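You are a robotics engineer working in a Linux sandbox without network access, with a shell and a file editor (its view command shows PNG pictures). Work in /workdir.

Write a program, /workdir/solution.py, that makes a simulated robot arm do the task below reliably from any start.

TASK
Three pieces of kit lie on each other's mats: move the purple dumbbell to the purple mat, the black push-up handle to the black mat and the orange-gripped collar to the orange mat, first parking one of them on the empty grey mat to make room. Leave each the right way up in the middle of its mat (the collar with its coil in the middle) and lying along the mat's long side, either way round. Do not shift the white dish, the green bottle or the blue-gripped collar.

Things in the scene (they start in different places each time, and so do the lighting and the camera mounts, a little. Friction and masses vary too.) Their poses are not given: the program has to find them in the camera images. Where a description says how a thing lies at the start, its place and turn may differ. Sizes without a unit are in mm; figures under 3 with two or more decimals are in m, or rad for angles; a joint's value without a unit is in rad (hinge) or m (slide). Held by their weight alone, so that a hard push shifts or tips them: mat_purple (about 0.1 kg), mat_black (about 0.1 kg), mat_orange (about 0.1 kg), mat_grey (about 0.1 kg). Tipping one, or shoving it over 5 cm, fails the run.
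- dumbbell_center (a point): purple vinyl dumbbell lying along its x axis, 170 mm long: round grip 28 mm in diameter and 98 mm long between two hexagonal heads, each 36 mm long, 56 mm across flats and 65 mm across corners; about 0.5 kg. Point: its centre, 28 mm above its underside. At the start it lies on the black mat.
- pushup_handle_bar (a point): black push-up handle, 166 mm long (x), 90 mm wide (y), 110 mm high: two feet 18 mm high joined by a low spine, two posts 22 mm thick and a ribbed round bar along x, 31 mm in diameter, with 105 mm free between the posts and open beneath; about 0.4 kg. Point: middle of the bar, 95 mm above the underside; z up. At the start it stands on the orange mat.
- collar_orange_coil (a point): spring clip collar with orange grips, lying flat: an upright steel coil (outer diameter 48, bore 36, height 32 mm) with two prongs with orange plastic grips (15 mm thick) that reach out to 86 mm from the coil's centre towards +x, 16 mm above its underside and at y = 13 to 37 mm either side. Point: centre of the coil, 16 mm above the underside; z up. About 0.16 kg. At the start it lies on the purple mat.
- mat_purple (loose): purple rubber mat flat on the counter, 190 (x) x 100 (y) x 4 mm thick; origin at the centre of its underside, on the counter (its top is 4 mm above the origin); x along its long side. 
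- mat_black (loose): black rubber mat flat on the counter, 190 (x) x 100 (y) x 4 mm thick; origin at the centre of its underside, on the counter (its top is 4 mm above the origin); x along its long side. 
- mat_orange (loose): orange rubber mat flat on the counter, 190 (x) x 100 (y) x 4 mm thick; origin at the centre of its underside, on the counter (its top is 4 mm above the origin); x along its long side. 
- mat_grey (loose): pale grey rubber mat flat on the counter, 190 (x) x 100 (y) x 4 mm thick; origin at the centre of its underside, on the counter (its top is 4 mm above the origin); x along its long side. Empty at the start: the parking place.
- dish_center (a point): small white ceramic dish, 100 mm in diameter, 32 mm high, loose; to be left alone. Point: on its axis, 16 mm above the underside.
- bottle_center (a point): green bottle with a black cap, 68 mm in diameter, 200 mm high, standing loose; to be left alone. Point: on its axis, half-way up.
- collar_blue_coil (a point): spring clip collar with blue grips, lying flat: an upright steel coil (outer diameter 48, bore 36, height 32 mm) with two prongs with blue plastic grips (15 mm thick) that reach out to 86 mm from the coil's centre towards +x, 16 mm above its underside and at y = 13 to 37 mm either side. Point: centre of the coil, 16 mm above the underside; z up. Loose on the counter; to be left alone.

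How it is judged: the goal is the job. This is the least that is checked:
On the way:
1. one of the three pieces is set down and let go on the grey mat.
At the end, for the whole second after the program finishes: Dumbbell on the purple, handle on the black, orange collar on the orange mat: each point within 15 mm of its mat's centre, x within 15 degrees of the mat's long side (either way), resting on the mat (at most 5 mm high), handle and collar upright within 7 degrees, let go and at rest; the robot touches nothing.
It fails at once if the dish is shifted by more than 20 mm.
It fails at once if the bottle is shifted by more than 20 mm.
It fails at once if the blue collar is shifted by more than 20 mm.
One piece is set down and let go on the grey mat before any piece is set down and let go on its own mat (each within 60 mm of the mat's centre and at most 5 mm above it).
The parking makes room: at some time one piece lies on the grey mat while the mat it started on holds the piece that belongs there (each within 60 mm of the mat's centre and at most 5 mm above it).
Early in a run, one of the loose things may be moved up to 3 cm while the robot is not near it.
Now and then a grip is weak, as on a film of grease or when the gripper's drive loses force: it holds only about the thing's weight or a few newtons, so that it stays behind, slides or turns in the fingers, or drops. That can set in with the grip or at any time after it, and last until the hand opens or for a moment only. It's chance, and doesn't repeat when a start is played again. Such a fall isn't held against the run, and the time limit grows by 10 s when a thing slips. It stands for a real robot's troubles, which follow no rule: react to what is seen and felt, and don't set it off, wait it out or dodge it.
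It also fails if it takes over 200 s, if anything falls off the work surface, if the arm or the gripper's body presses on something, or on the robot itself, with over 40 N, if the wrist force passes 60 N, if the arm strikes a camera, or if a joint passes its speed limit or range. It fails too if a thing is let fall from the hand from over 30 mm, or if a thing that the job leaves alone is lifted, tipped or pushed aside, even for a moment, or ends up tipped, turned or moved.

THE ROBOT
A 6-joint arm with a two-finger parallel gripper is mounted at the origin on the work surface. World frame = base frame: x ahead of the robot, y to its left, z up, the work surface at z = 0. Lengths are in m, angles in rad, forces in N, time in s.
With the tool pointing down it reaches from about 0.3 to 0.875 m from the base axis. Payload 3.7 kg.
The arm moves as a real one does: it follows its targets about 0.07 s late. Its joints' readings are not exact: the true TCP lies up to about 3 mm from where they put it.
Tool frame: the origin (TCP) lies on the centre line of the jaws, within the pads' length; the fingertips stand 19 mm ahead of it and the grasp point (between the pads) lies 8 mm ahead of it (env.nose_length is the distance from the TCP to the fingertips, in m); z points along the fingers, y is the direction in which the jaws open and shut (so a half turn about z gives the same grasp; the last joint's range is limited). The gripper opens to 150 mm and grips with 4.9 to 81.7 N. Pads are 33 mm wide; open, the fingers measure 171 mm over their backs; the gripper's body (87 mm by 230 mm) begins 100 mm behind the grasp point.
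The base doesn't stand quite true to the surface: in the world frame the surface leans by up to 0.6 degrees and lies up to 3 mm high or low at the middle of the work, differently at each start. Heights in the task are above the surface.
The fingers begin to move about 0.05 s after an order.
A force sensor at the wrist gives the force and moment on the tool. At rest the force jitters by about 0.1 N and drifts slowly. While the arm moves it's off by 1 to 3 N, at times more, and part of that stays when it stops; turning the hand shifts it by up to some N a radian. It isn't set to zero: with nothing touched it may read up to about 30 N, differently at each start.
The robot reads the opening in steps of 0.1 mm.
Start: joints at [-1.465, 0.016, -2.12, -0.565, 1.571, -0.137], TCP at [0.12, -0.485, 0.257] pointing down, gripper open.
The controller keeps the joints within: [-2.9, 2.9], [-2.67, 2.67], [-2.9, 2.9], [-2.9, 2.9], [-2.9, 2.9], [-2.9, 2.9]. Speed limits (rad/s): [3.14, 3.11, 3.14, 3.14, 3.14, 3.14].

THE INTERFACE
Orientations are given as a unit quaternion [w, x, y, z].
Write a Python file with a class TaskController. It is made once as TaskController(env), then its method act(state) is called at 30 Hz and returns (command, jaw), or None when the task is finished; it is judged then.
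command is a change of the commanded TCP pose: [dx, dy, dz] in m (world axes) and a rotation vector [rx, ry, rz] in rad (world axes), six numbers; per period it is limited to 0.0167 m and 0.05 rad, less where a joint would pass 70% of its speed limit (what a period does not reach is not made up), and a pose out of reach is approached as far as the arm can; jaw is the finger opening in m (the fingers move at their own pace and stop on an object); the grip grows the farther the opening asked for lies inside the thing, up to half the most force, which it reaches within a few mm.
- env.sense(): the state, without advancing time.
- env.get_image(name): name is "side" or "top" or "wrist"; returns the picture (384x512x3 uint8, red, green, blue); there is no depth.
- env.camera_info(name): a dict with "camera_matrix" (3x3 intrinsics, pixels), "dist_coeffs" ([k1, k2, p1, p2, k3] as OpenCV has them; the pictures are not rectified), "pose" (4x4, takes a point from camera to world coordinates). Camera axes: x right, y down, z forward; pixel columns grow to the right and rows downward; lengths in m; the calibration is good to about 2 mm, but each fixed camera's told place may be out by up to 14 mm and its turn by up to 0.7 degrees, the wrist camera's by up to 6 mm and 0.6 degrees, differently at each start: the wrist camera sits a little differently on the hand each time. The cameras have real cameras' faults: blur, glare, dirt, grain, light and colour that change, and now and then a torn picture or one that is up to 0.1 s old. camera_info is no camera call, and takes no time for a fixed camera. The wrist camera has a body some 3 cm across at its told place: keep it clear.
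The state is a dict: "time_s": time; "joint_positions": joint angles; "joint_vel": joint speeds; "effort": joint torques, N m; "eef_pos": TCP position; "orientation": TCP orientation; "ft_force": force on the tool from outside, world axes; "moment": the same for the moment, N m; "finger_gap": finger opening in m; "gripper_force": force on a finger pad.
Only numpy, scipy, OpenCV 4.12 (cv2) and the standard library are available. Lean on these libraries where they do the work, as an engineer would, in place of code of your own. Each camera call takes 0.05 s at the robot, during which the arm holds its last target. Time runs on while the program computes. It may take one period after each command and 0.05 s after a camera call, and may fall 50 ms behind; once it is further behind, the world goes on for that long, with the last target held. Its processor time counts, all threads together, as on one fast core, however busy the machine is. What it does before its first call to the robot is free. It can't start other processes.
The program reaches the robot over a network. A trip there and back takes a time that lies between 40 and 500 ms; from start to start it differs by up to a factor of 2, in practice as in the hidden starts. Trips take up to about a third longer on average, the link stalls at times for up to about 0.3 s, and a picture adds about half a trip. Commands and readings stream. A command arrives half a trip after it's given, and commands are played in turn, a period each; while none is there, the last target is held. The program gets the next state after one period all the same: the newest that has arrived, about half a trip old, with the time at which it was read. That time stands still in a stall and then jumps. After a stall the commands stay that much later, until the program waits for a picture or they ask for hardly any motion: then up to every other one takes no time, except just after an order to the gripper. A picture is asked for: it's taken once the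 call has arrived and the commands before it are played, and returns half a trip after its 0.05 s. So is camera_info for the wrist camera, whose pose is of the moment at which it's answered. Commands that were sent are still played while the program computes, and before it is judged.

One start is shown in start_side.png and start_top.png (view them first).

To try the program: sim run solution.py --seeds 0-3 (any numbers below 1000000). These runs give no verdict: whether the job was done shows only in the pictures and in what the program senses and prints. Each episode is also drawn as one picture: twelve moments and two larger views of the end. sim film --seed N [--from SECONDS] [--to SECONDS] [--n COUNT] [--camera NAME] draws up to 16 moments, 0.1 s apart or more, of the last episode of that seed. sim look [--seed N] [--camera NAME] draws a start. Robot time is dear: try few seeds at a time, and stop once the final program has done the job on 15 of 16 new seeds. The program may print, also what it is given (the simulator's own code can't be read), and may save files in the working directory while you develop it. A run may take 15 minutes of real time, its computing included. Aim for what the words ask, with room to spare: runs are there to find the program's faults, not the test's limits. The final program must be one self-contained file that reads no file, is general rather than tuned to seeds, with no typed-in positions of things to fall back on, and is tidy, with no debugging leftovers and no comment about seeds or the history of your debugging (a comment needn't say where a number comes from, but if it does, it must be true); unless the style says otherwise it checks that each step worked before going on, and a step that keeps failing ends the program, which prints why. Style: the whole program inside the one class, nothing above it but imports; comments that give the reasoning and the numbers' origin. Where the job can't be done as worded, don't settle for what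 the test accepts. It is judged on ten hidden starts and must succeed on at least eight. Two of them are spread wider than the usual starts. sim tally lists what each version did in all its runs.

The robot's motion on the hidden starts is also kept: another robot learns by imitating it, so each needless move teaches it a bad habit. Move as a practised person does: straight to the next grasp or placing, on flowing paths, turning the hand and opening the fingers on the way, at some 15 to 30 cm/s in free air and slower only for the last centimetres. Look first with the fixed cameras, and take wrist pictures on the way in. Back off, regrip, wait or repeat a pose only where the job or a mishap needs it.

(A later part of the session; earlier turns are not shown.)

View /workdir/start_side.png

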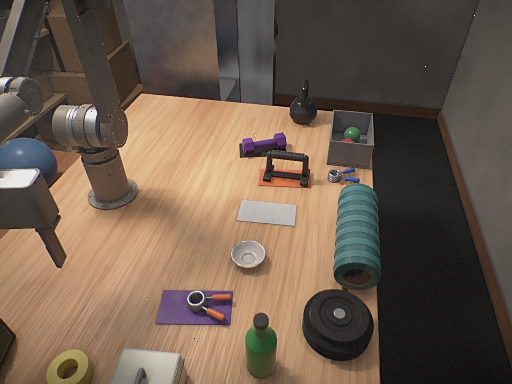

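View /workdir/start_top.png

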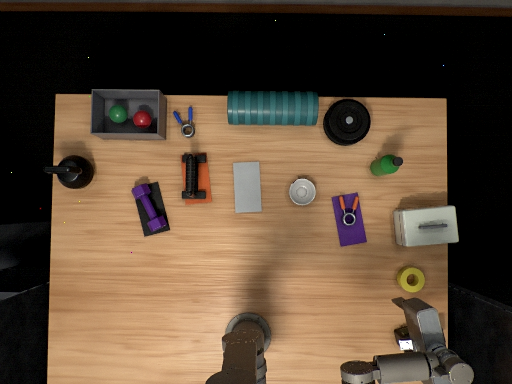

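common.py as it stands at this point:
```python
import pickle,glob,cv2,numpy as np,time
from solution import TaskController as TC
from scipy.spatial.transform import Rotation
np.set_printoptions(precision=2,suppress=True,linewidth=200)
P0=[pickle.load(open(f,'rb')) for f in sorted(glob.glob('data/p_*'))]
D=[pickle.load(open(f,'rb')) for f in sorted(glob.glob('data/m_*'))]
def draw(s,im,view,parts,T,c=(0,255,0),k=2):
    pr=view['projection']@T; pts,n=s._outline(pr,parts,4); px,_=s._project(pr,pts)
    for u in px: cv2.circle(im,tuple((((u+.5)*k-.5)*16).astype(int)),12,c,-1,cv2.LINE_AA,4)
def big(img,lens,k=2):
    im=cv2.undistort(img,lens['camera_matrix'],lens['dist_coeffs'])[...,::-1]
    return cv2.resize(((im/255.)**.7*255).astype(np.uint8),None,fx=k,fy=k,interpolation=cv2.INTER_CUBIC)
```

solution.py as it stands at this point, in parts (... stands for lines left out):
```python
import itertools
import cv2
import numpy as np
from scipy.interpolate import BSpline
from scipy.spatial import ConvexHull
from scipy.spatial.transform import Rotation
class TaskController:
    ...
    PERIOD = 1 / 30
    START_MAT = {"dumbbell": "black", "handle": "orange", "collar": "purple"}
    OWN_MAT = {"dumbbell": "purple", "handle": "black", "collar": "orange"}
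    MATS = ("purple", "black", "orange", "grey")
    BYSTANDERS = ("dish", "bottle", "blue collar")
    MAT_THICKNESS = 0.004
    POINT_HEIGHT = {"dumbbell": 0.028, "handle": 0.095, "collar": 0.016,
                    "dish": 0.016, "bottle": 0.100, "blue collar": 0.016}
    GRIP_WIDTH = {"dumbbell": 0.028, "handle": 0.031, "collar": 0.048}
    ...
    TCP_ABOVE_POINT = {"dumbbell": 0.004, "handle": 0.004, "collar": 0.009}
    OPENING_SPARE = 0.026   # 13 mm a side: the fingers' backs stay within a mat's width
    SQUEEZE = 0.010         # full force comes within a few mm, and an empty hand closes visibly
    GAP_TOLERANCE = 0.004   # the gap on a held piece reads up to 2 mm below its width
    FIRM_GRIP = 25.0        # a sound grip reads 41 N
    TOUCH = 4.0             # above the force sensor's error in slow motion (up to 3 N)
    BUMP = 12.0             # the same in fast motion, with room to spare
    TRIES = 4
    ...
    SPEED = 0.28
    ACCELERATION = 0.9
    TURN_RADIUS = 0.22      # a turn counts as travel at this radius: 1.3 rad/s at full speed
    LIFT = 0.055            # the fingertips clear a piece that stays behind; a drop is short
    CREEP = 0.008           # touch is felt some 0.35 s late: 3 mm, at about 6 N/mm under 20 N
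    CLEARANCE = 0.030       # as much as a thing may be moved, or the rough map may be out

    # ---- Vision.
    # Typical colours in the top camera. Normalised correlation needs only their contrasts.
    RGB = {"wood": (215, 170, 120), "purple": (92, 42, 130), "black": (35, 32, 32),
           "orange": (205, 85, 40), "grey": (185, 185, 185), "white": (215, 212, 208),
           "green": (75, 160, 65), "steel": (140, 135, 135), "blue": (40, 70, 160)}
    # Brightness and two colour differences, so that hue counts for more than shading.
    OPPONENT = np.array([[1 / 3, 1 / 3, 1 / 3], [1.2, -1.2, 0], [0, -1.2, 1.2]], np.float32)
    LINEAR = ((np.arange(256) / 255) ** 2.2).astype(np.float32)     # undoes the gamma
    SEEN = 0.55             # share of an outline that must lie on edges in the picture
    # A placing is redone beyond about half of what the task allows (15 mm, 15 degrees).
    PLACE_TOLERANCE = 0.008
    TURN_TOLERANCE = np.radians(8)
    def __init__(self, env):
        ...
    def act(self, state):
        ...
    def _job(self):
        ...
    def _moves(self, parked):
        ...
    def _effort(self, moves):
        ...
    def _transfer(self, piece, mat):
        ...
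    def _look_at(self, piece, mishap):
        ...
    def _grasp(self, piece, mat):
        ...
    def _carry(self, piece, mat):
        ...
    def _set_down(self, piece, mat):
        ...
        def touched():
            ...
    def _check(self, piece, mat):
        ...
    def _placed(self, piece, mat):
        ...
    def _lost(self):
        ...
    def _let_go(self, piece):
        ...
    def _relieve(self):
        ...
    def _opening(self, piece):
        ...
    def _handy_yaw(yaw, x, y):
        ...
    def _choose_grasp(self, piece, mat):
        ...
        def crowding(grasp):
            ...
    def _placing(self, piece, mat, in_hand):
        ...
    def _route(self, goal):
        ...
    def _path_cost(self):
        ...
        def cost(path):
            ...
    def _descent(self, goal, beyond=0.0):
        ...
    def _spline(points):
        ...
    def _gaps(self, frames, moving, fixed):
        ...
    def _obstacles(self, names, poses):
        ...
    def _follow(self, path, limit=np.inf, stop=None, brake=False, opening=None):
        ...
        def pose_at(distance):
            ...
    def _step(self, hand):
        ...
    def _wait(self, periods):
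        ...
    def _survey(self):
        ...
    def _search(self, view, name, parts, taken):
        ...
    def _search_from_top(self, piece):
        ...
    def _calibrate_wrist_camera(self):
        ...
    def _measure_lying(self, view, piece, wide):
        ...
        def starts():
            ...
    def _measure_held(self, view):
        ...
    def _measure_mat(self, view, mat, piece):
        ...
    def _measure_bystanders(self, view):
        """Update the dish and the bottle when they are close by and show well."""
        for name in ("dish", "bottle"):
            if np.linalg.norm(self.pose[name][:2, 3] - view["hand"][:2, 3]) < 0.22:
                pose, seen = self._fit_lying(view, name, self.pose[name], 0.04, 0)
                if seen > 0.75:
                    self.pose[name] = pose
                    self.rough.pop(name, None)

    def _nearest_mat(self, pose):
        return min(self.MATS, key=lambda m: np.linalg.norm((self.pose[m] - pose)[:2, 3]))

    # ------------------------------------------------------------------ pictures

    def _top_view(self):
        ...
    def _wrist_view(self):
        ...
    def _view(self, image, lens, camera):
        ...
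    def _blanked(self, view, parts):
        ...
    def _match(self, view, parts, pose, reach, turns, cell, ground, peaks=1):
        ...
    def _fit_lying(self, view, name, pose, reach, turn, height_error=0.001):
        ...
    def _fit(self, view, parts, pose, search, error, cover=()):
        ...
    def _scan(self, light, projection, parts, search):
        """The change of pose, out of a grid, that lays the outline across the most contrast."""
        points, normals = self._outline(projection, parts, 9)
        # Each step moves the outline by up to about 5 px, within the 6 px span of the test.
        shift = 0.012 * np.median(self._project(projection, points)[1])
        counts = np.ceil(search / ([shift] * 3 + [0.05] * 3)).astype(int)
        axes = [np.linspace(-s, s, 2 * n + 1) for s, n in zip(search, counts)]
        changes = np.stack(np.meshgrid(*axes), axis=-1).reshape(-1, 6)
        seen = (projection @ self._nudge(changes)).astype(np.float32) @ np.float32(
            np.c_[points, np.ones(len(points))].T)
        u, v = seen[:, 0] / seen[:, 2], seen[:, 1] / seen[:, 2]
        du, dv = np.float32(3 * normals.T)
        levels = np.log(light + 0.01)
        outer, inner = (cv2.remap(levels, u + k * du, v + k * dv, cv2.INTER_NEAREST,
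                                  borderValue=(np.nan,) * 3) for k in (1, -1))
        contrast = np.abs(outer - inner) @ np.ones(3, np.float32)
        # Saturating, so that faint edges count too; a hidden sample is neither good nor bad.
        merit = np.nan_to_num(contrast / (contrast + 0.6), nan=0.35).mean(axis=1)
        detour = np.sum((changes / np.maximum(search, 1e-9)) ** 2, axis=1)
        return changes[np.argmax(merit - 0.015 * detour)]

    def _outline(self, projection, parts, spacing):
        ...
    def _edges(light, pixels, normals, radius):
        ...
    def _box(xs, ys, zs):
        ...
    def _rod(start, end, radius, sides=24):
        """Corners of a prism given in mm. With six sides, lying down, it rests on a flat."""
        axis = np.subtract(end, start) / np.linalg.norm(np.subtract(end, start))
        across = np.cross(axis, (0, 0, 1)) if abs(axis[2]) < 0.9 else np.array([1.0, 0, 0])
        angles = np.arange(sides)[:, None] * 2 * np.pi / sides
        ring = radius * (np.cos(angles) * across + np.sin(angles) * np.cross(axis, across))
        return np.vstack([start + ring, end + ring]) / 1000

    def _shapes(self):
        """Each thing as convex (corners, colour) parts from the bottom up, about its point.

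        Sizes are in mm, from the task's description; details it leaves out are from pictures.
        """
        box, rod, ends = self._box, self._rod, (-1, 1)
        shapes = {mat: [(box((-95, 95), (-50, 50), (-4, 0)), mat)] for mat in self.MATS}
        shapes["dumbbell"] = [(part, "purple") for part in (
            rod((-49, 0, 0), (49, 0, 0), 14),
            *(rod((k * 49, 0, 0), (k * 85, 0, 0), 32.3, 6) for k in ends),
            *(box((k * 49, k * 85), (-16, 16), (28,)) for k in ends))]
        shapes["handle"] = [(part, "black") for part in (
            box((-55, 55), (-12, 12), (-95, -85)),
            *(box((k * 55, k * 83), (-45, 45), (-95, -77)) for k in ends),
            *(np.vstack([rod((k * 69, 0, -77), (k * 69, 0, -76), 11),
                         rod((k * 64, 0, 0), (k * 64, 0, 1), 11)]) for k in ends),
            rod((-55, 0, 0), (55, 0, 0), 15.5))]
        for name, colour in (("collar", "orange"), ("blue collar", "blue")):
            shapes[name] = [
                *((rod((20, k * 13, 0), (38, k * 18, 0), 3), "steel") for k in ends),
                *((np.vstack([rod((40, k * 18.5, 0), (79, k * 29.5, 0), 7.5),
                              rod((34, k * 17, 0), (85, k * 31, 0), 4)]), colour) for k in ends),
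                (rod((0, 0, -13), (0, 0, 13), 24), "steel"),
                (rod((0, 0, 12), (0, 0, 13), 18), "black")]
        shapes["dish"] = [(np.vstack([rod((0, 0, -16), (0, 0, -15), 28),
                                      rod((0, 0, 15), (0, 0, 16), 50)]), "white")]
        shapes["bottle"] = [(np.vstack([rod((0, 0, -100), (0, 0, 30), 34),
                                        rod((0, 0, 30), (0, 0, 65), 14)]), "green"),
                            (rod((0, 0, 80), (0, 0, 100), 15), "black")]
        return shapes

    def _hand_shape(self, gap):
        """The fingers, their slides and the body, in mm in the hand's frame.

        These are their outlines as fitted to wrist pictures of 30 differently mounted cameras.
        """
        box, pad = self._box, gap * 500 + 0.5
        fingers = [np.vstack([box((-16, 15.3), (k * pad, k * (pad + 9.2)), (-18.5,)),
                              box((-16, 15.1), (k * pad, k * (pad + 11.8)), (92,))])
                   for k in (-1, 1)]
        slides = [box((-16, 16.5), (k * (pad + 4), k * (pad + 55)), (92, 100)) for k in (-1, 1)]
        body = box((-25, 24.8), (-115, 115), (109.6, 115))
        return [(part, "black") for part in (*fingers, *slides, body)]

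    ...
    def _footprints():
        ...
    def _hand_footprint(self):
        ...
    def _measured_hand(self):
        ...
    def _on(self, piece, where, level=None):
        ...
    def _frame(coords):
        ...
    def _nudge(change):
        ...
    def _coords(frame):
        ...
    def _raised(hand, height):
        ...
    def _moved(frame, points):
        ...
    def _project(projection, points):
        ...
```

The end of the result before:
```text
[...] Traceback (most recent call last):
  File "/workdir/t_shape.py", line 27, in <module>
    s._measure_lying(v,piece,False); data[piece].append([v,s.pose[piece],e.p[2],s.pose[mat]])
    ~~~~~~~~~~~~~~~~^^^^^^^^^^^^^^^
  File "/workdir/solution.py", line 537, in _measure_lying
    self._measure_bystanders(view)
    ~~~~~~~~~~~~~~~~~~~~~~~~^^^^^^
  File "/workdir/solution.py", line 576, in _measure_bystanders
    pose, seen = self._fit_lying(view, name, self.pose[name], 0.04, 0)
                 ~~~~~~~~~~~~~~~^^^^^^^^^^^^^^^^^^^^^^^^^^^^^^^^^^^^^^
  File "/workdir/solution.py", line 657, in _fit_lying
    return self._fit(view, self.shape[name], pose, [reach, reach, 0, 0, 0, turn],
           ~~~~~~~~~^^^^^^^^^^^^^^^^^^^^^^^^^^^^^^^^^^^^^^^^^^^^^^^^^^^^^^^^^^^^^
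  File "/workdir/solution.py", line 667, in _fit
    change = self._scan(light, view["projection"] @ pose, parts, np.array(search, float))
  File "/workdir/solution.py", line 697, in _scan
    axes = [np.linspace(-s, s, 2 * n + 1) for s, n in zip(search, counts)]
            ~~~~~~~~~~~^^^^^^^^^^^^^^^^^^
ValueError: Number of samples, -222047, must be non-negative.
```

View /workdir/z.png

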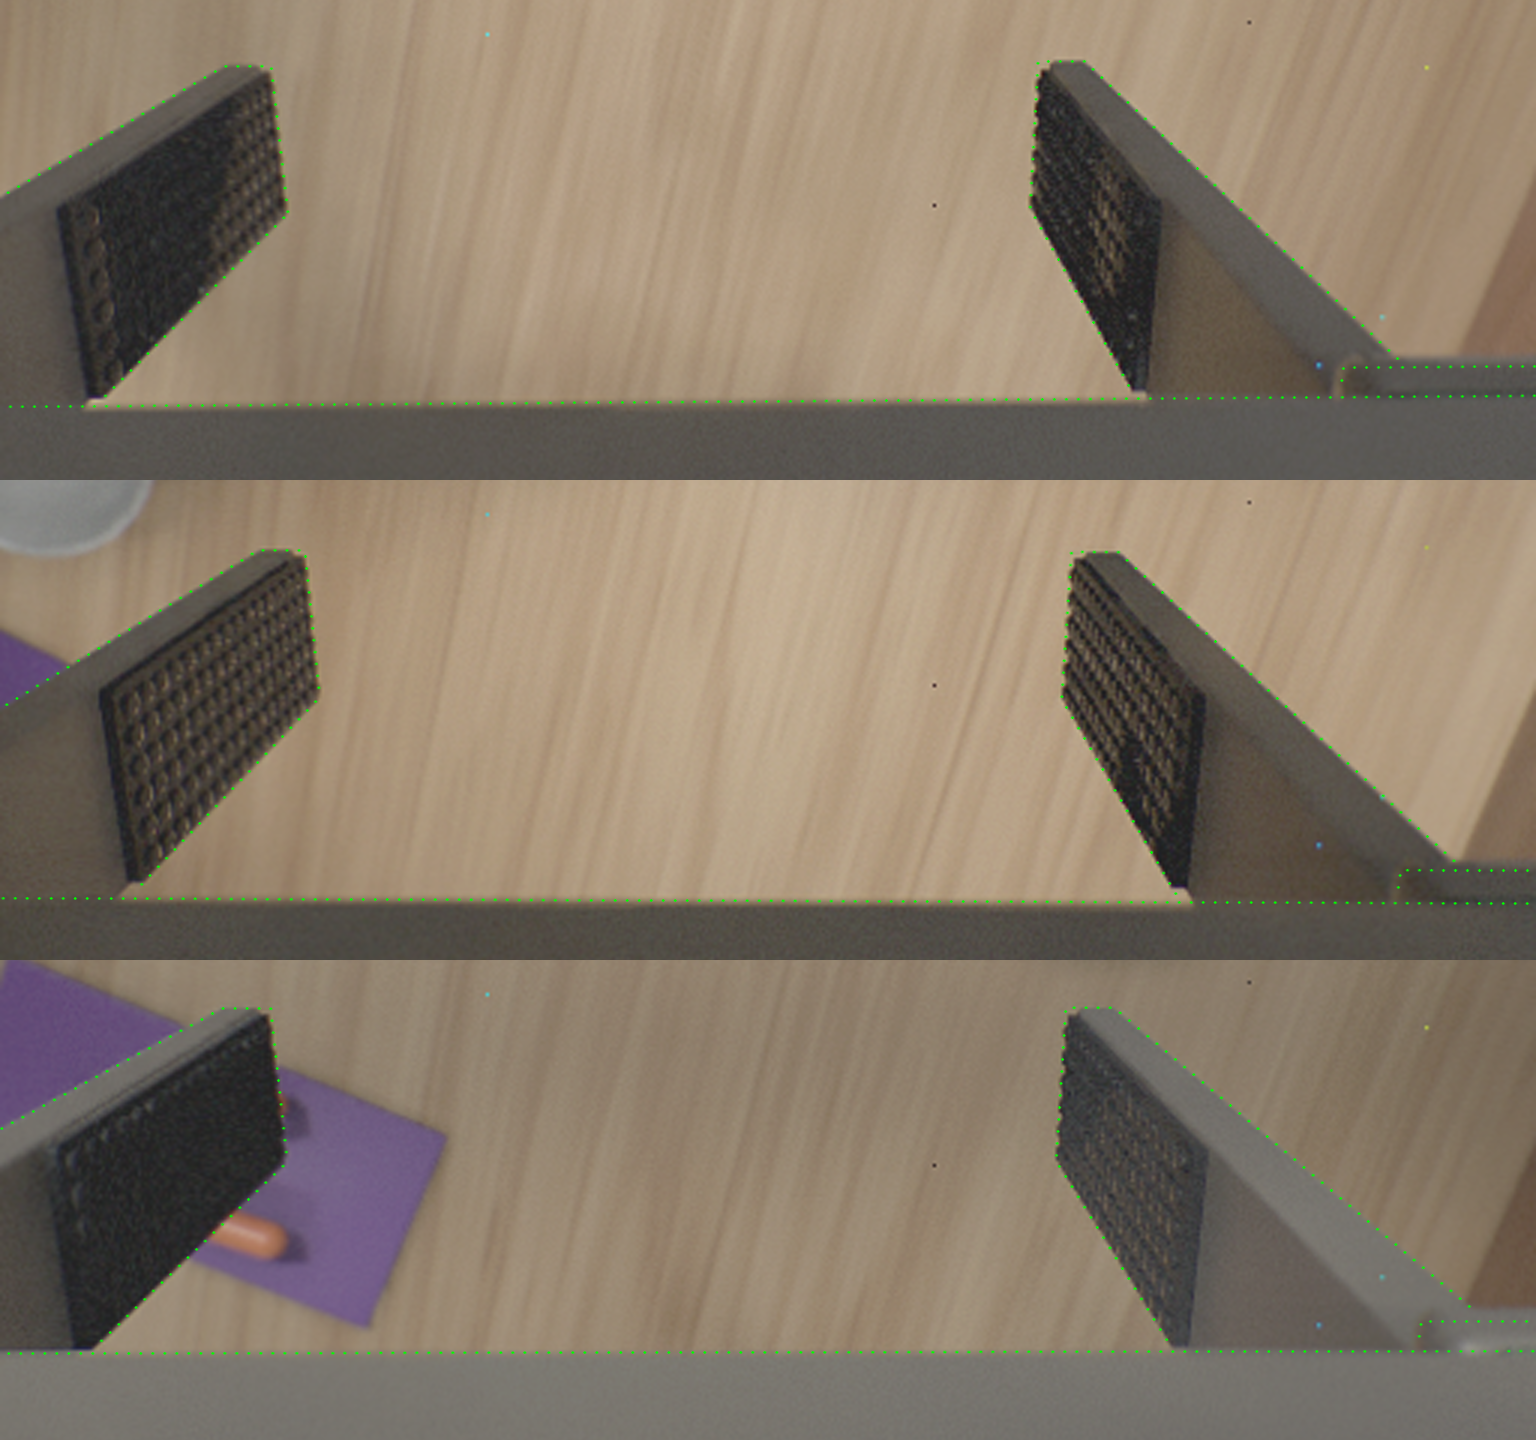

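```bash
cd /workdir; python3 - <<'E'
s=open('solution.py').read()
s=s.replace("box((-16, 16.5), (k * (pad + 4)","box((-16, 17.4), (k * (pad + 4)")
a=s.index('        for name in ("dish", "bottle"):\n            if np.linalg'); b=s.index('    def _nearest_mat')
s=s[:a]+'''        for name in ("dish", "bottle"):
            body, guess = self.shape[name][:1], self.pose[name]
            _, depths = self._project(view["projection"] @ guess, body[0][0])
            if np.linalg.norm((guess - view["hand"])[:2, 3]) < 0.22 and depths.min() > 0.06:
                pose, seen = self._fit(view, body, guess, [0.04, 0.04, 0, 0, 0, 0],
                                       [0.02, 0.02, 0.002, 0, 0, 0])
                if seen > 0.75:
                    self.pose[name] = pose
                    self.rough.pop(name, None)

'''+s[b:]
open('solution.py','w').write(s)
E
python3 t_shape.py
```

View /workdir/z.png

```text
Traceback (most recent call last):
  File "/workdir/t_shape.py", line 27, in <module>
    s._measure_lying(v,piece,False); data[piece].append([v,s.pose[piece],e.p[2],s.pose[mat]])
    ~~~~~~~~~~~~~~~~^^^^^^^^^^^^^^^
  File "/workdir/solution.py", line 520, in _measure_lying
    pose, seen = self._fit_lying(view, piece, start, reach, turn, height_error=0.004)
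                 ~~~~~~~~~~~~~~~^^^^^^^^^^^^^^^^^^^^^^^^^^^^^^^^^^^^^^^^^^^^^^^^^^^^^
  File "/workdir/solution.py", line 660, in _fit_lying
    return self._fit(view, self.shape[name], pose, [reach, reach, 0, 0, 0, turn],
           ~~~~~~~~~^^^^^^^^^^^^^^^^^^^^^^^^^^^^^^^^^^^^^^^^^^^^^^^^^^^^^^^^^^^^^
  File "/workdir/solution.py", line 670, in _fit
    change = self._scan(light, view["projection"] @ pose, parts, np.array(search, float))
  File "/workdir/solution.py", line 707, in _scan
    outer, inner = (cv2.remap(levels, u + k * du, v + k * dv, cv2.INTER_NEAREST,
    ^^^^^^^^^^^^
  File "/workdir/solution.py", line 707, in <genexpr>
    outer, inner = (cv2.remap(levels, u + k * du, v + k * dv, cv2.INTER_NEAREST,
                    ~~~~~~~~~^^^^^^^^^^^^^^^^^^^^^^^^^^^^^^^^^^^^^^^^^^^^^^^^^^^
cv2.error: OpenCV(4.12.0) /io/opencv/modules/imgproc/src/imgwarp.cpp:1713: error: (-215:Assertion failed) dst.cols < SHRT_MAX && dst.rows < SHRT_MAX && src.cols < SHRT_MAX && src.rows < SHRT_MAX in function 'remap'
```

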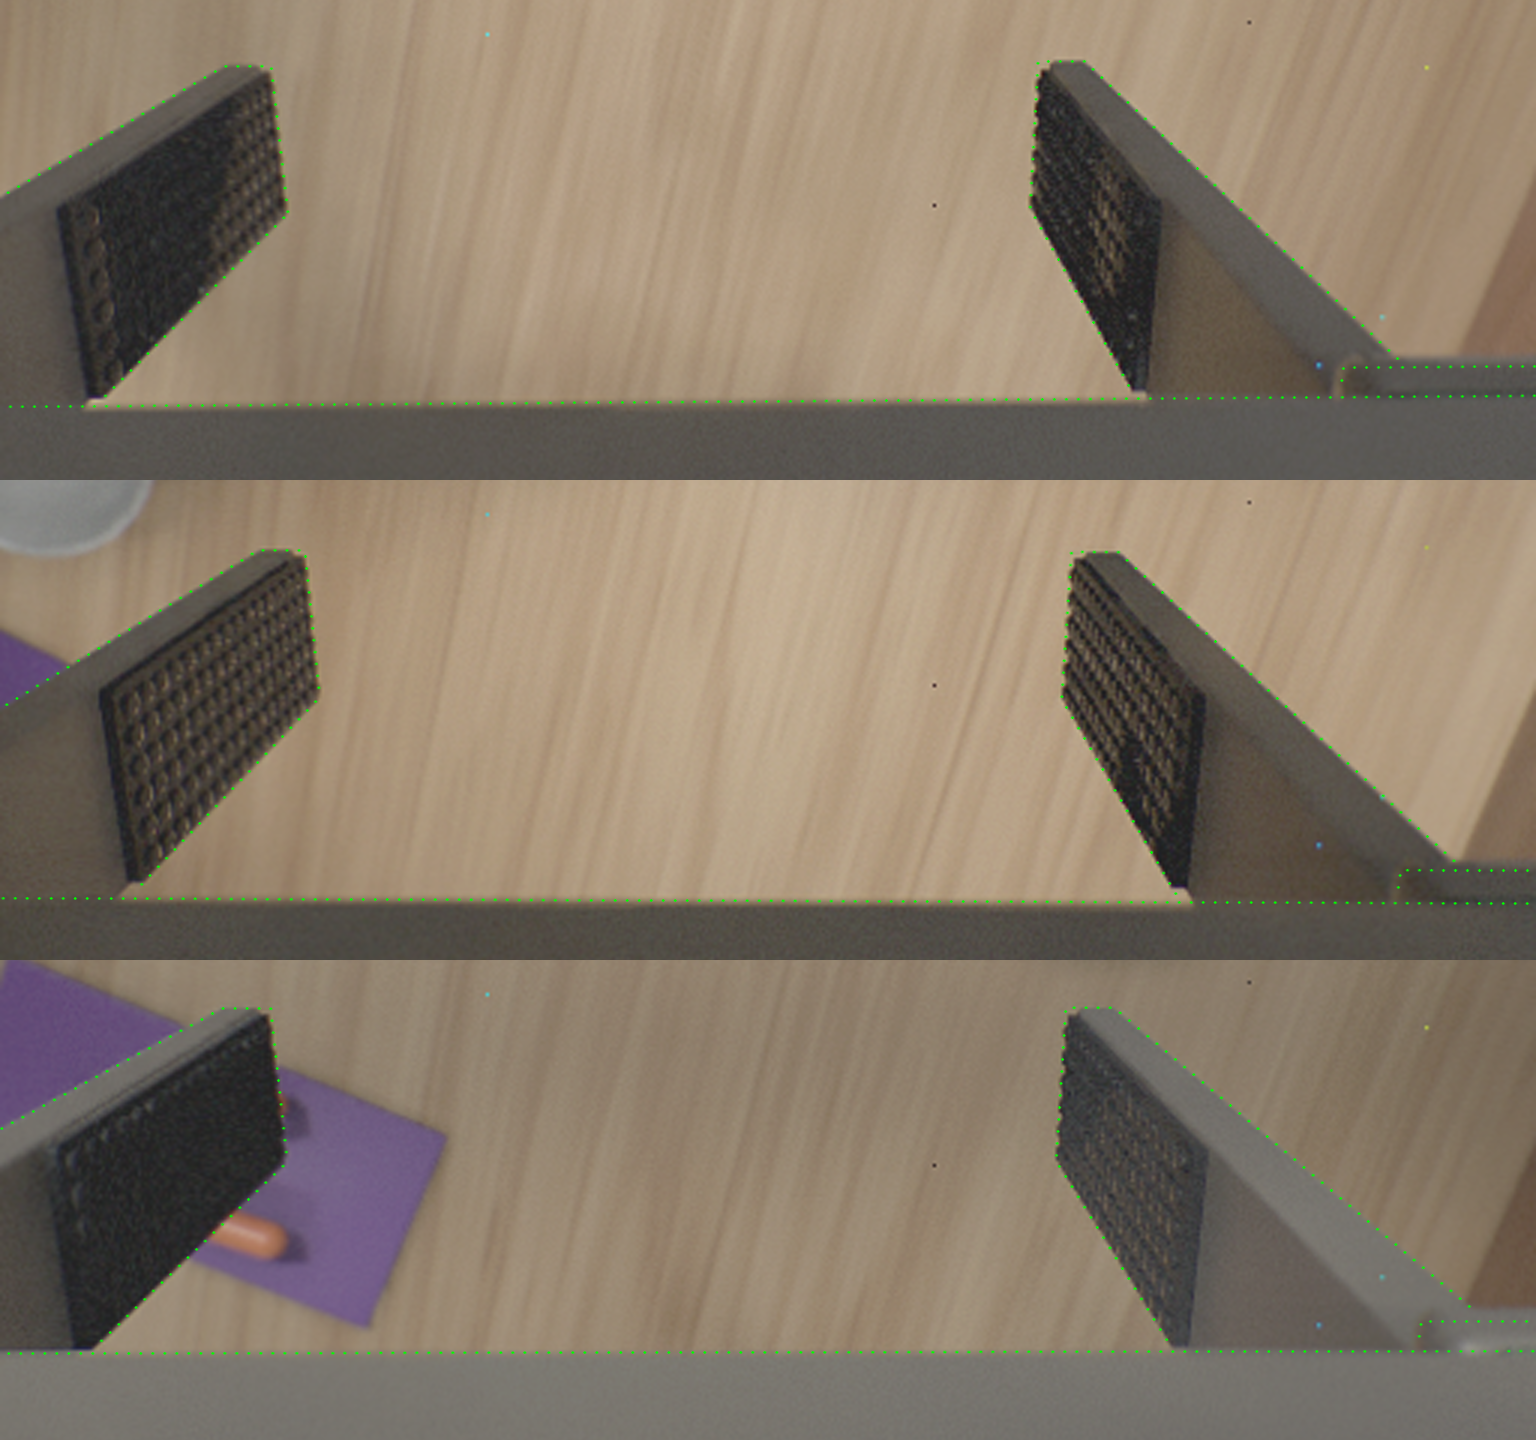

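```bash
cd /workdir; python3 - <<'E'
s=open('solution.py').read()
s=s.replace('''        # Each step moves the outline by up to about 5 px, within the 6 px span of the test.
        shift = 0.012 * np.median(self._project(projection, points)[1])
        counts = np.ceil(search / ([shift] * 3 + [0.05] * 3)).astype(int)
''','''        # Each step moves the outline by up to about 5 px, within the 6 px span of the test.
        # A wide search widens both, so that the grid stays near 6000 poses (some 40 ms).
        shift = 0.012 * np.median(self._project(projection, points)[1])
        counts = search / ([shift] * 3 + [0.05] * 3)
        coarse = max(1, (np.prod(2 * counts + 1) / 6000) ** (1 / 3))
        counts = np.ceil(counts / coarse).astype(int)
''').replace("np.float32(3 * normals.T)","np.float32(3 * coarse * normals.T)")
open('solution.py','w').write(s)
E
python3 t_shape.py
```

View /workdir/z.png

```text
collar [12.5 17.4  2.6 41.  20.5 79.  29.9  7.3 22.5 18.4] 0.5294823501495459 [0.86 0.7  0.73 0.91 0.88 0.86]
collar [12.9 17.8  2.2 42.  20.5 78.6 30.3  7.3 22.1 18.8] 0.6073557342761929 [0.89 0.75 0.76 0.95 0.94 0.94]
collar [13.9 18.2  1.8 42.4 20.5 78.6 30.3  7.3 21.7 18.8] 0.6339448352751901 [0.88 0.8  0.82 1.   1.   0.99]
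collar [13.9 18.6  1.4 42.4 20.5 78.6 30.3  7.3 21.7 18.8] 0.6356745675149967 [0.86 0.8  0.83 1.   1.   1.  ]
free z [ 1.44  0.71  0.55 -1.12 -0.51 -0.34]
handle [13.  54.  83.  44.1 68.  63.  56.  15.1  2.4] 0.5238399966457701 [0.8  0.78 0.84 0.78 0.85 0.71]
handle [14.  53.6 83.  44.1 67.6 63.  56.4 15.1  2.4] 0.5352108344154117 [0.82 0.81 0.86 0.79 0.82 0.72]
handle [14.4 53.6 83.  44.1 67.6 62.6 56.4 15.1  2.4] 0.537574036651198 [0.81 0.82 0.87 0.79 0.82 0.74]
handle [14.4 53.6 83.  44.1 67.6 62.6 56.4 15.1  2.8] 0.5382653562351633 [0.81 0.83 0.87 0.78 0.83 0.74]
free z [ 2.93  0.71 -0.2   2.21 -2.43 -0.44]
dumbbell [14.  49.4 84.6 32.3 16.4] 0.4768738403891672 [0.79 0.8  0.78 0.78 0.78 0.8 ]
dumbbell [14.  49.4 84.6 32.3 16.8] 0.4939270247168197 [0.81 0.81 0.76 0.78 0.84 0.87]
dumbbell [14.  49.4 84.6 32.3 16.8] 0.4938401693433636 [0.81 0.8  0.76 0.78 0.84 0.87]
dumbbell [14.  49.4 84.6 32.3 16.8] 0.4938949570348428 [0.81 0.8  0.77 0.78 0.84 0.86]
free z [-0.3  -0.28  0.45  0.14  1.21  1.25]
```

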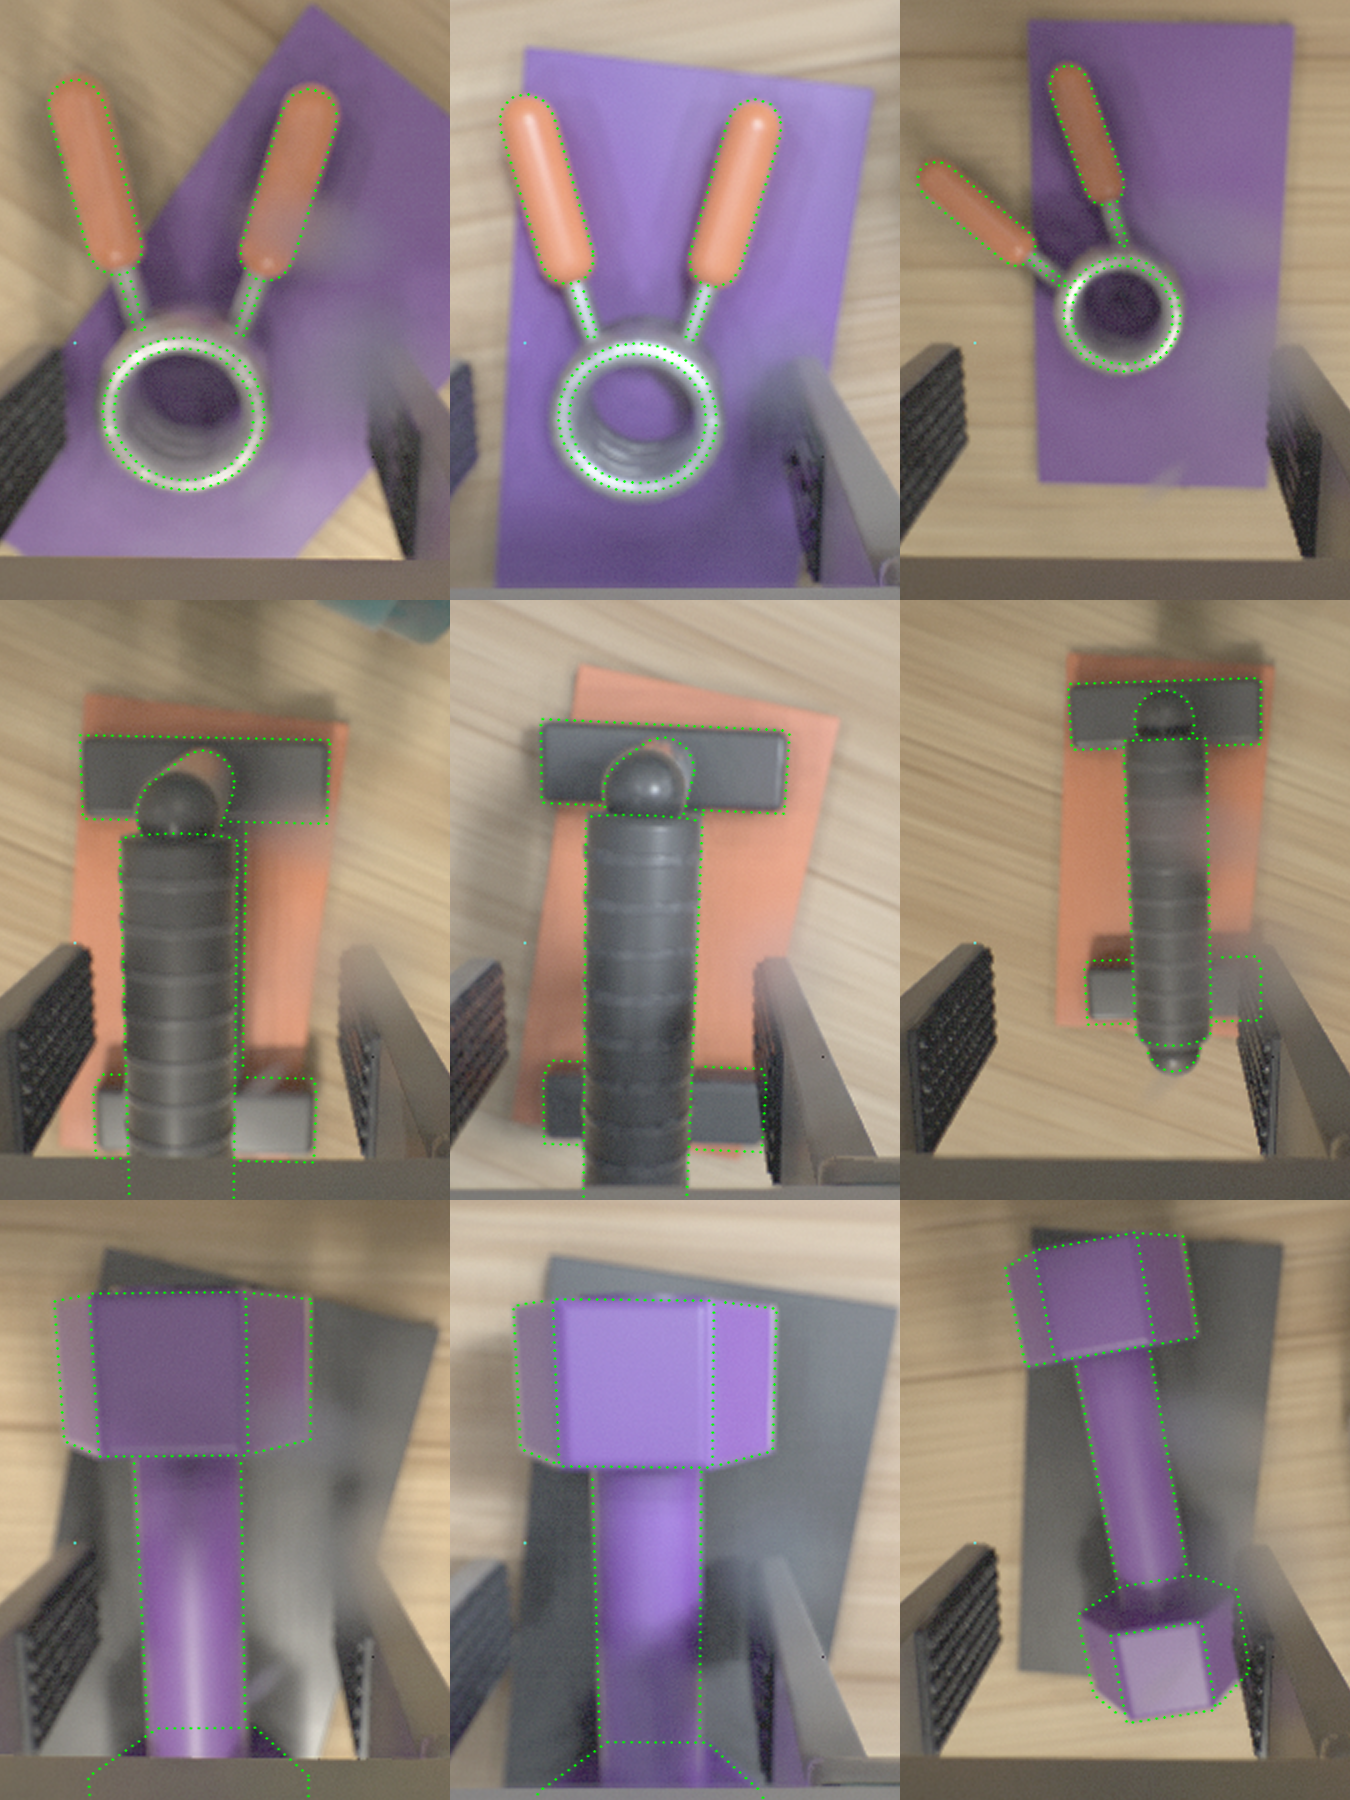

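```bash
cd /workdir; python3 - <<'E'
s=open('solution.py').read()
a=s.index('        shapes["dumbbell"] = ['); b=s.index('        shapes["dish"]')
s=s[:a]+'''        shapes["dumbbell"] = [(part, "purple") for part in (
            rod((-49, 0, 0), (49, 0, 0), 14),
            *(rod((k * 49.4, 0, 0), (k * 84.6, 0, 0), 32.3, 6) for k in ends),
            *(box((k * 49.4, k * 84.6), (-16.6, 16.6), (28,)) for k in ends))]  # the top flats
        shapes["handle"] = [(part, "black") for part in (
            box((-55, 55), (-14, 14), (-95, -85)),
            *(box((k * 53.6, k * 83), (-44.2, 44.2), (-92.5, -77)) for k in ends),
            *(self._capsule((k * 67.6, 0, -70), (k * 62.6, 0, 0), 11) for k in ends),
            rod((-56.4, 0, 0), (56.4, 0, 0), 15.1))]
        # Of the steel only the shine shows well: a line along each wire, a ring on the coil.
        for name, colour in (("collar", "orange"), ("blue collar", "blue")):
            shapes[name] = [
                *((rod((20, k * 13.7, 0), (36, k * 18.5, 0), 1.8), "steel") for k in ends),
                *((self._capsule((42.4, k * 20.5, 0), (78.6, k * 30.3, 0), 7.3), colour)
                  for k in ends),
                (rod((0, 0, 12.9), (0, 0, 13), 22), "white"),
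                (rod((0, 0, 12.9), (0, 0, 13), 18.6), "black")]
'''+s[b:]
s=s.replace('''    def _shapes(self):''','''    def _capsule(self, start, end, radius):
        """Corners of a rod with round ends, given in mm."""
        out = radius * np.subtract(end, start) / np.linalg.norm(np.subtract(end, start))
        return np.vstack([self._rod(start - out * np.sin(a), end + out * np.sin(a),
                                    radius * np.cos(a), 16) for a in (0, 0.6, 1.2)])

    def _shapes(self):''')
s=s.replace('''"green": (75, 160, 65), "steel": (140, 135, 135)''','''"green": (75, 160, 65), "steel": (150, 145, 145)''')
open('solution.py','w').write(s)
E
cat > devtail.py <<'E'


import pickle, time, traceback
Base = TaskController
class TaskController(Base):
    def __init__(s, env):
        class E:
            def get_image(e, n):
                im = env.get_image(n); s.rec.append(dict(cam=n, img=im, st=dict(env.sense()), fits=[], info=env.camera_info(n) if n != 'wrist' else s.lens)); return im
            camera_info = staticmethod(env.camera_info); sense = staticmethod(env.sense)
        s.rec = []; s.log = []; s.tag = ''
        Base.__init__(s, E())
    def c(s, T):
        x = s._coords(T); return '[%.1f %.1f %.1f | %.1f %.1f]' % (*(x[:3]*1e3), *np.degrees(x[3:]))
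    def act(s, st):
        try: r = Base.act(s, st)
        except Exception: traceback.print_exc(); print(traceback.format_exc()); r = None
        if r is None:
            name = 'data/r_%d.pkl' % int(time.time()*1000); print(name)
            pickle.dump(dict(rec=s.rec, log=s.log, pose=s.pose, mount=s.mount), open(name, 'wb'))
        else: s.log.append((s.tag, dict(st), s.hand.copy(), s.jaw))
        return r
    def _fit(s, view, parts, pose, search, error, cover=()):
        r = Base._fit(s, view, parts, pose, search, error, cover)
        name = next((n for n, p in s.shape.items() if p[0] is parts[0]), 'hand')
        s.rec[-1]['fits'].append((name, pose, r[0], r[1], view['projection'], search, error)); s.rec[-1]['tag'] = s.tag
        return r
    def seen(s): return ' '.join('%s %.2f' % (f[0][:4], f[3]) for f in s.rec[-1]['fits'])
    def _look_at(s, piece, mishap):
        s.tag = 'look'; p = s.pose[piece]; yield from Base._look_at(s, piece, mishap)
        print('%.1f look %s %s moved %s : %s' % (s.state['time_s'], piece, s.c(s.pose[piece]), s.c(np.linalg.inv(p)@s.pose[piece]), s.seen()))
    def _grasp(s, piece, mat):
        s.tag = 'grasp'; return (yield from Base._grasp(s, piece, mat))
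    def _carry(s, piece, mat):
        s.tag = 'carry'; a = s.in_hand; m = s.pose[mat]; r = yield from Base._carry(s, piece, mat)
        print('   %.1f held %s -> %s mat moved %s : %s' % (s.state['time_s'], s.c(a), s.c(s.in_hand), s.c(np.linalg.inv(m)@s.pose[mat]), s.seen())); return r
    def _set_down(s, piece, mat):
        s.tag = 'down'; z = s._placing(piece, mat, s.in_hand)[2]; n = len(s.log); f = s.state['ft_force'][2]; r = yield from Base._set_down(s, piece, mat)
        L = [(l[1]['eef_pos'][2]-z, l[1]['ft_force'][2]-f) for l in s.log[n:]]
        s.touch = 'touch %.1f peak %.0f' % (next((a*1e3 for a, b in L if b > 4), 99), max([b for a, b in L], default=0)); return r
    def _check(s, piece, mat):
        s.tag = 'check'; r = Base._check(s, piece, mat)
        print('   %.1f on %s %s %s : %s' % (s.state['time_s'], mat, s.c(np.linalg.inv(s.pose[mat])@s.pose[piece]), s.touch, s.seen())); return r
E
cat > dev.sh <<'E'
cat solution.py devtail.py > dev.py; sim run dev.py --seeds $1
E
cat > t_rec.py <<'E'
from common import *
import sys
d=pickle.load(open(sys.argv[1],'rb')); s=TC(None); out=[]
for r in d['rec'][2:]:
    b=big(r['img'],r['info'],1)
    last={}
    for f in r['fits']:
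        if f[0] not in last or f[3]>=last[f[0]][3]-.05: last[f[0]]=f
    for n,f in last.items():
        if n!='hand': 
            pr=f[4]@f[2]; px,_=s._project(pr,s._outline(pr,s.shape[n],5)[0])
            for u in px.round().astype(int):
                if 0<=u[0]<512 and 0<=u[1]<384: b[u[1],u[0]]=(0,255,0) if f[3]>.55 else (0,0,255)
    cv2.putText(b,'%s %.1f'%(r.get('tag'),r['st']['time_s']),(5,350),0,.6,(255,255,255)); out.append(b[:360])
while len(out)%3: out.append(out[0]*0)
cv2.imwrite('z.png',np.vstack([np.hstack(out[i:i+3]) for i in range(0,len(out),3)]))
E
sh dev.sh 0
```

```text
seed 0: ran (63.91 s, 1.62 s of it while the program computed)
  peaks (forces smoothed over 0.04 s; joint_speed as a share of its limit): {'wrist_N': 23.02, 'joint_speed': 0.33}
  printed:
    5.5 look dumbbell [648.5 -27.4 33.9 | 4.1 -0.0] moved [-12.2 -4.5 1.9 | -1.5 -0.0] : dumb 0.82 blac 0.94 dumb 0.82
       8.2 held [0.0 0.0 -4.0 | 0.0 -0.0] -> [0.0 0.0 -4.0 | 0.0 -0.0] mat moved [0.0 0.0 0.0 | 0.0 -0.0] : dumb 0.82 blac 0.94 dumb 0.82
    dumbbell to the grey mat: it slipped out of the fingers
    9.7 look dumbbell [648.2 -27.3 33.8 | 3.7 -0.0] moved [1.8 0.2 1.2 | -0.2 -0.0] : dumb 0.85 blac 0.78 dumb 0.87
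       13.7 held [0.0 0.0 -4.0 | -0.0 -0.0] -> [0.3 0.0 -5.1 | 0.3 0.4] mat moved [16.0 -7.6 -1.4 | -1.1 0.0] : dumb 0.79 grey 1.00
       16.7 on grey [2.9 -0.2 28.4 | 0.1 0.0] touch 1.1 peak 19 : grey 1.00 dumb 0.79
    19.2 look handle [380.2 -262.5 95.8 | -12.8 -0.0] moved [-7.2 13.6 -2.7 | 1.6 -0.0] : hand 0.77 hand 0.74 hand 0.77 hand 0.75 hand 0.74 oran 0.84 hand 0.75
       24.4 held [-0.0 0.0 -4.0 | 0.0 -0.0] -> [1.3 0.8 -8.9 | -0.1 2.8] mat moved [0.2 0.9 -0.4 | 0.0 0.0] : hand 0.65 blac 0.97
       28.1 on black [1.0 0.8 95.2 | -0.2 -0.0] touch -4.3 peak 11 : blac 0.99 hand 0.54
    handle to the black mat: it is not seen where it was let go
    30.0 look handle [654.2 -29.6 100.2 | 10.1 -0.0] moved [7.9 -1.5 0.4 | 2.2 -0.0] : hand 0.48 hand 0.58 hand 0.65 blac 1.00 hand 0.62
       32.9 held [0.0 0.0 -4.0 | 0.0 -0.0] -> [0.0 0.0 -4.0 | 0.0 -0.0] mat moved [-0.0 0.0 0.0 | 0.0 0.0] : hand 0.48 hand 0.58 hand 0.65 blac 1.00 hand 0.62
    handle to the black mat: it slipped out of the fingers
    35.1 look handle [656.1 -36.1 100.3 | 9.6 0.0] moved [1.9 -7.0 0.6 | -0.5 0.0] : hand 0.36 hand 0.53 hand 0.56 blac 0.97 hand 0.56
       38.5 held [0.0 0.0 -4.0 | -0.0 0.0] -> [0.0 0.0 -4.0 | -0.0 0.0] mat moved [1.6 -0.2 -0.1 | -0.1 -0.0] : hand 0.40 blac 0.96
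       41.2 on black [-5.0 -1.3 94.5 | -1.0 -0.0] touch 0.9 peak 16 : blac 0.93 hand 0.62
    43.4 look collar [580.5 188.1 22.4 | -10.8 -0.0] moved [0.2 1.1 2.7 | 4.7 -0.0] : coll 0.95 purp 0.98 coll 0.95 dish 0.00
       48.5 held [0.0 0.0 -9.0 | 0.0 -0.0] -> [0.4 0.1 -14.9 | 0.4 -3.9] mat moved [-7.4 0.3 2.3 | -0.6 0.0] : coll 0.67 oran 0.76
       51.7 on orange [2.0 0.4 17.6 | -1.0 -0.0] touch -3.2 peak 16 : oran 0.75 coll 0.80
    53.9 look dumbbell [577.2 -227.1 31.4 | -26.4 0.0] moved [-0.6 -0.1 0.1 | -0.3 -0.0] : dumb 0.78 dumb 0.78 dumb 0.78 dumb 0.78 dumb 0.78 grey 1.00 dumb 0.79
       58.8 held [0.0 0.0 -4.0 | 0.0 0.0] -> [0.5 -0.0 -1.0 | -0.5 0.7] mat moved [0.3 0.3 0.2 | -0.1 0.0] : dumb 0.75 purp 0.93 dish 0.00
       61.3 on purple [2.0 0.9 28.6 | 0.7 -0.0] touch 2.9 peak 24 : purp 1.00 dumb 0.69
    Done: each piece lies on its own mat.
    data/r_1799225033031.pkl
seed 0 drawn, picture: /workdir/pics/film_5_0.png
1 run
```

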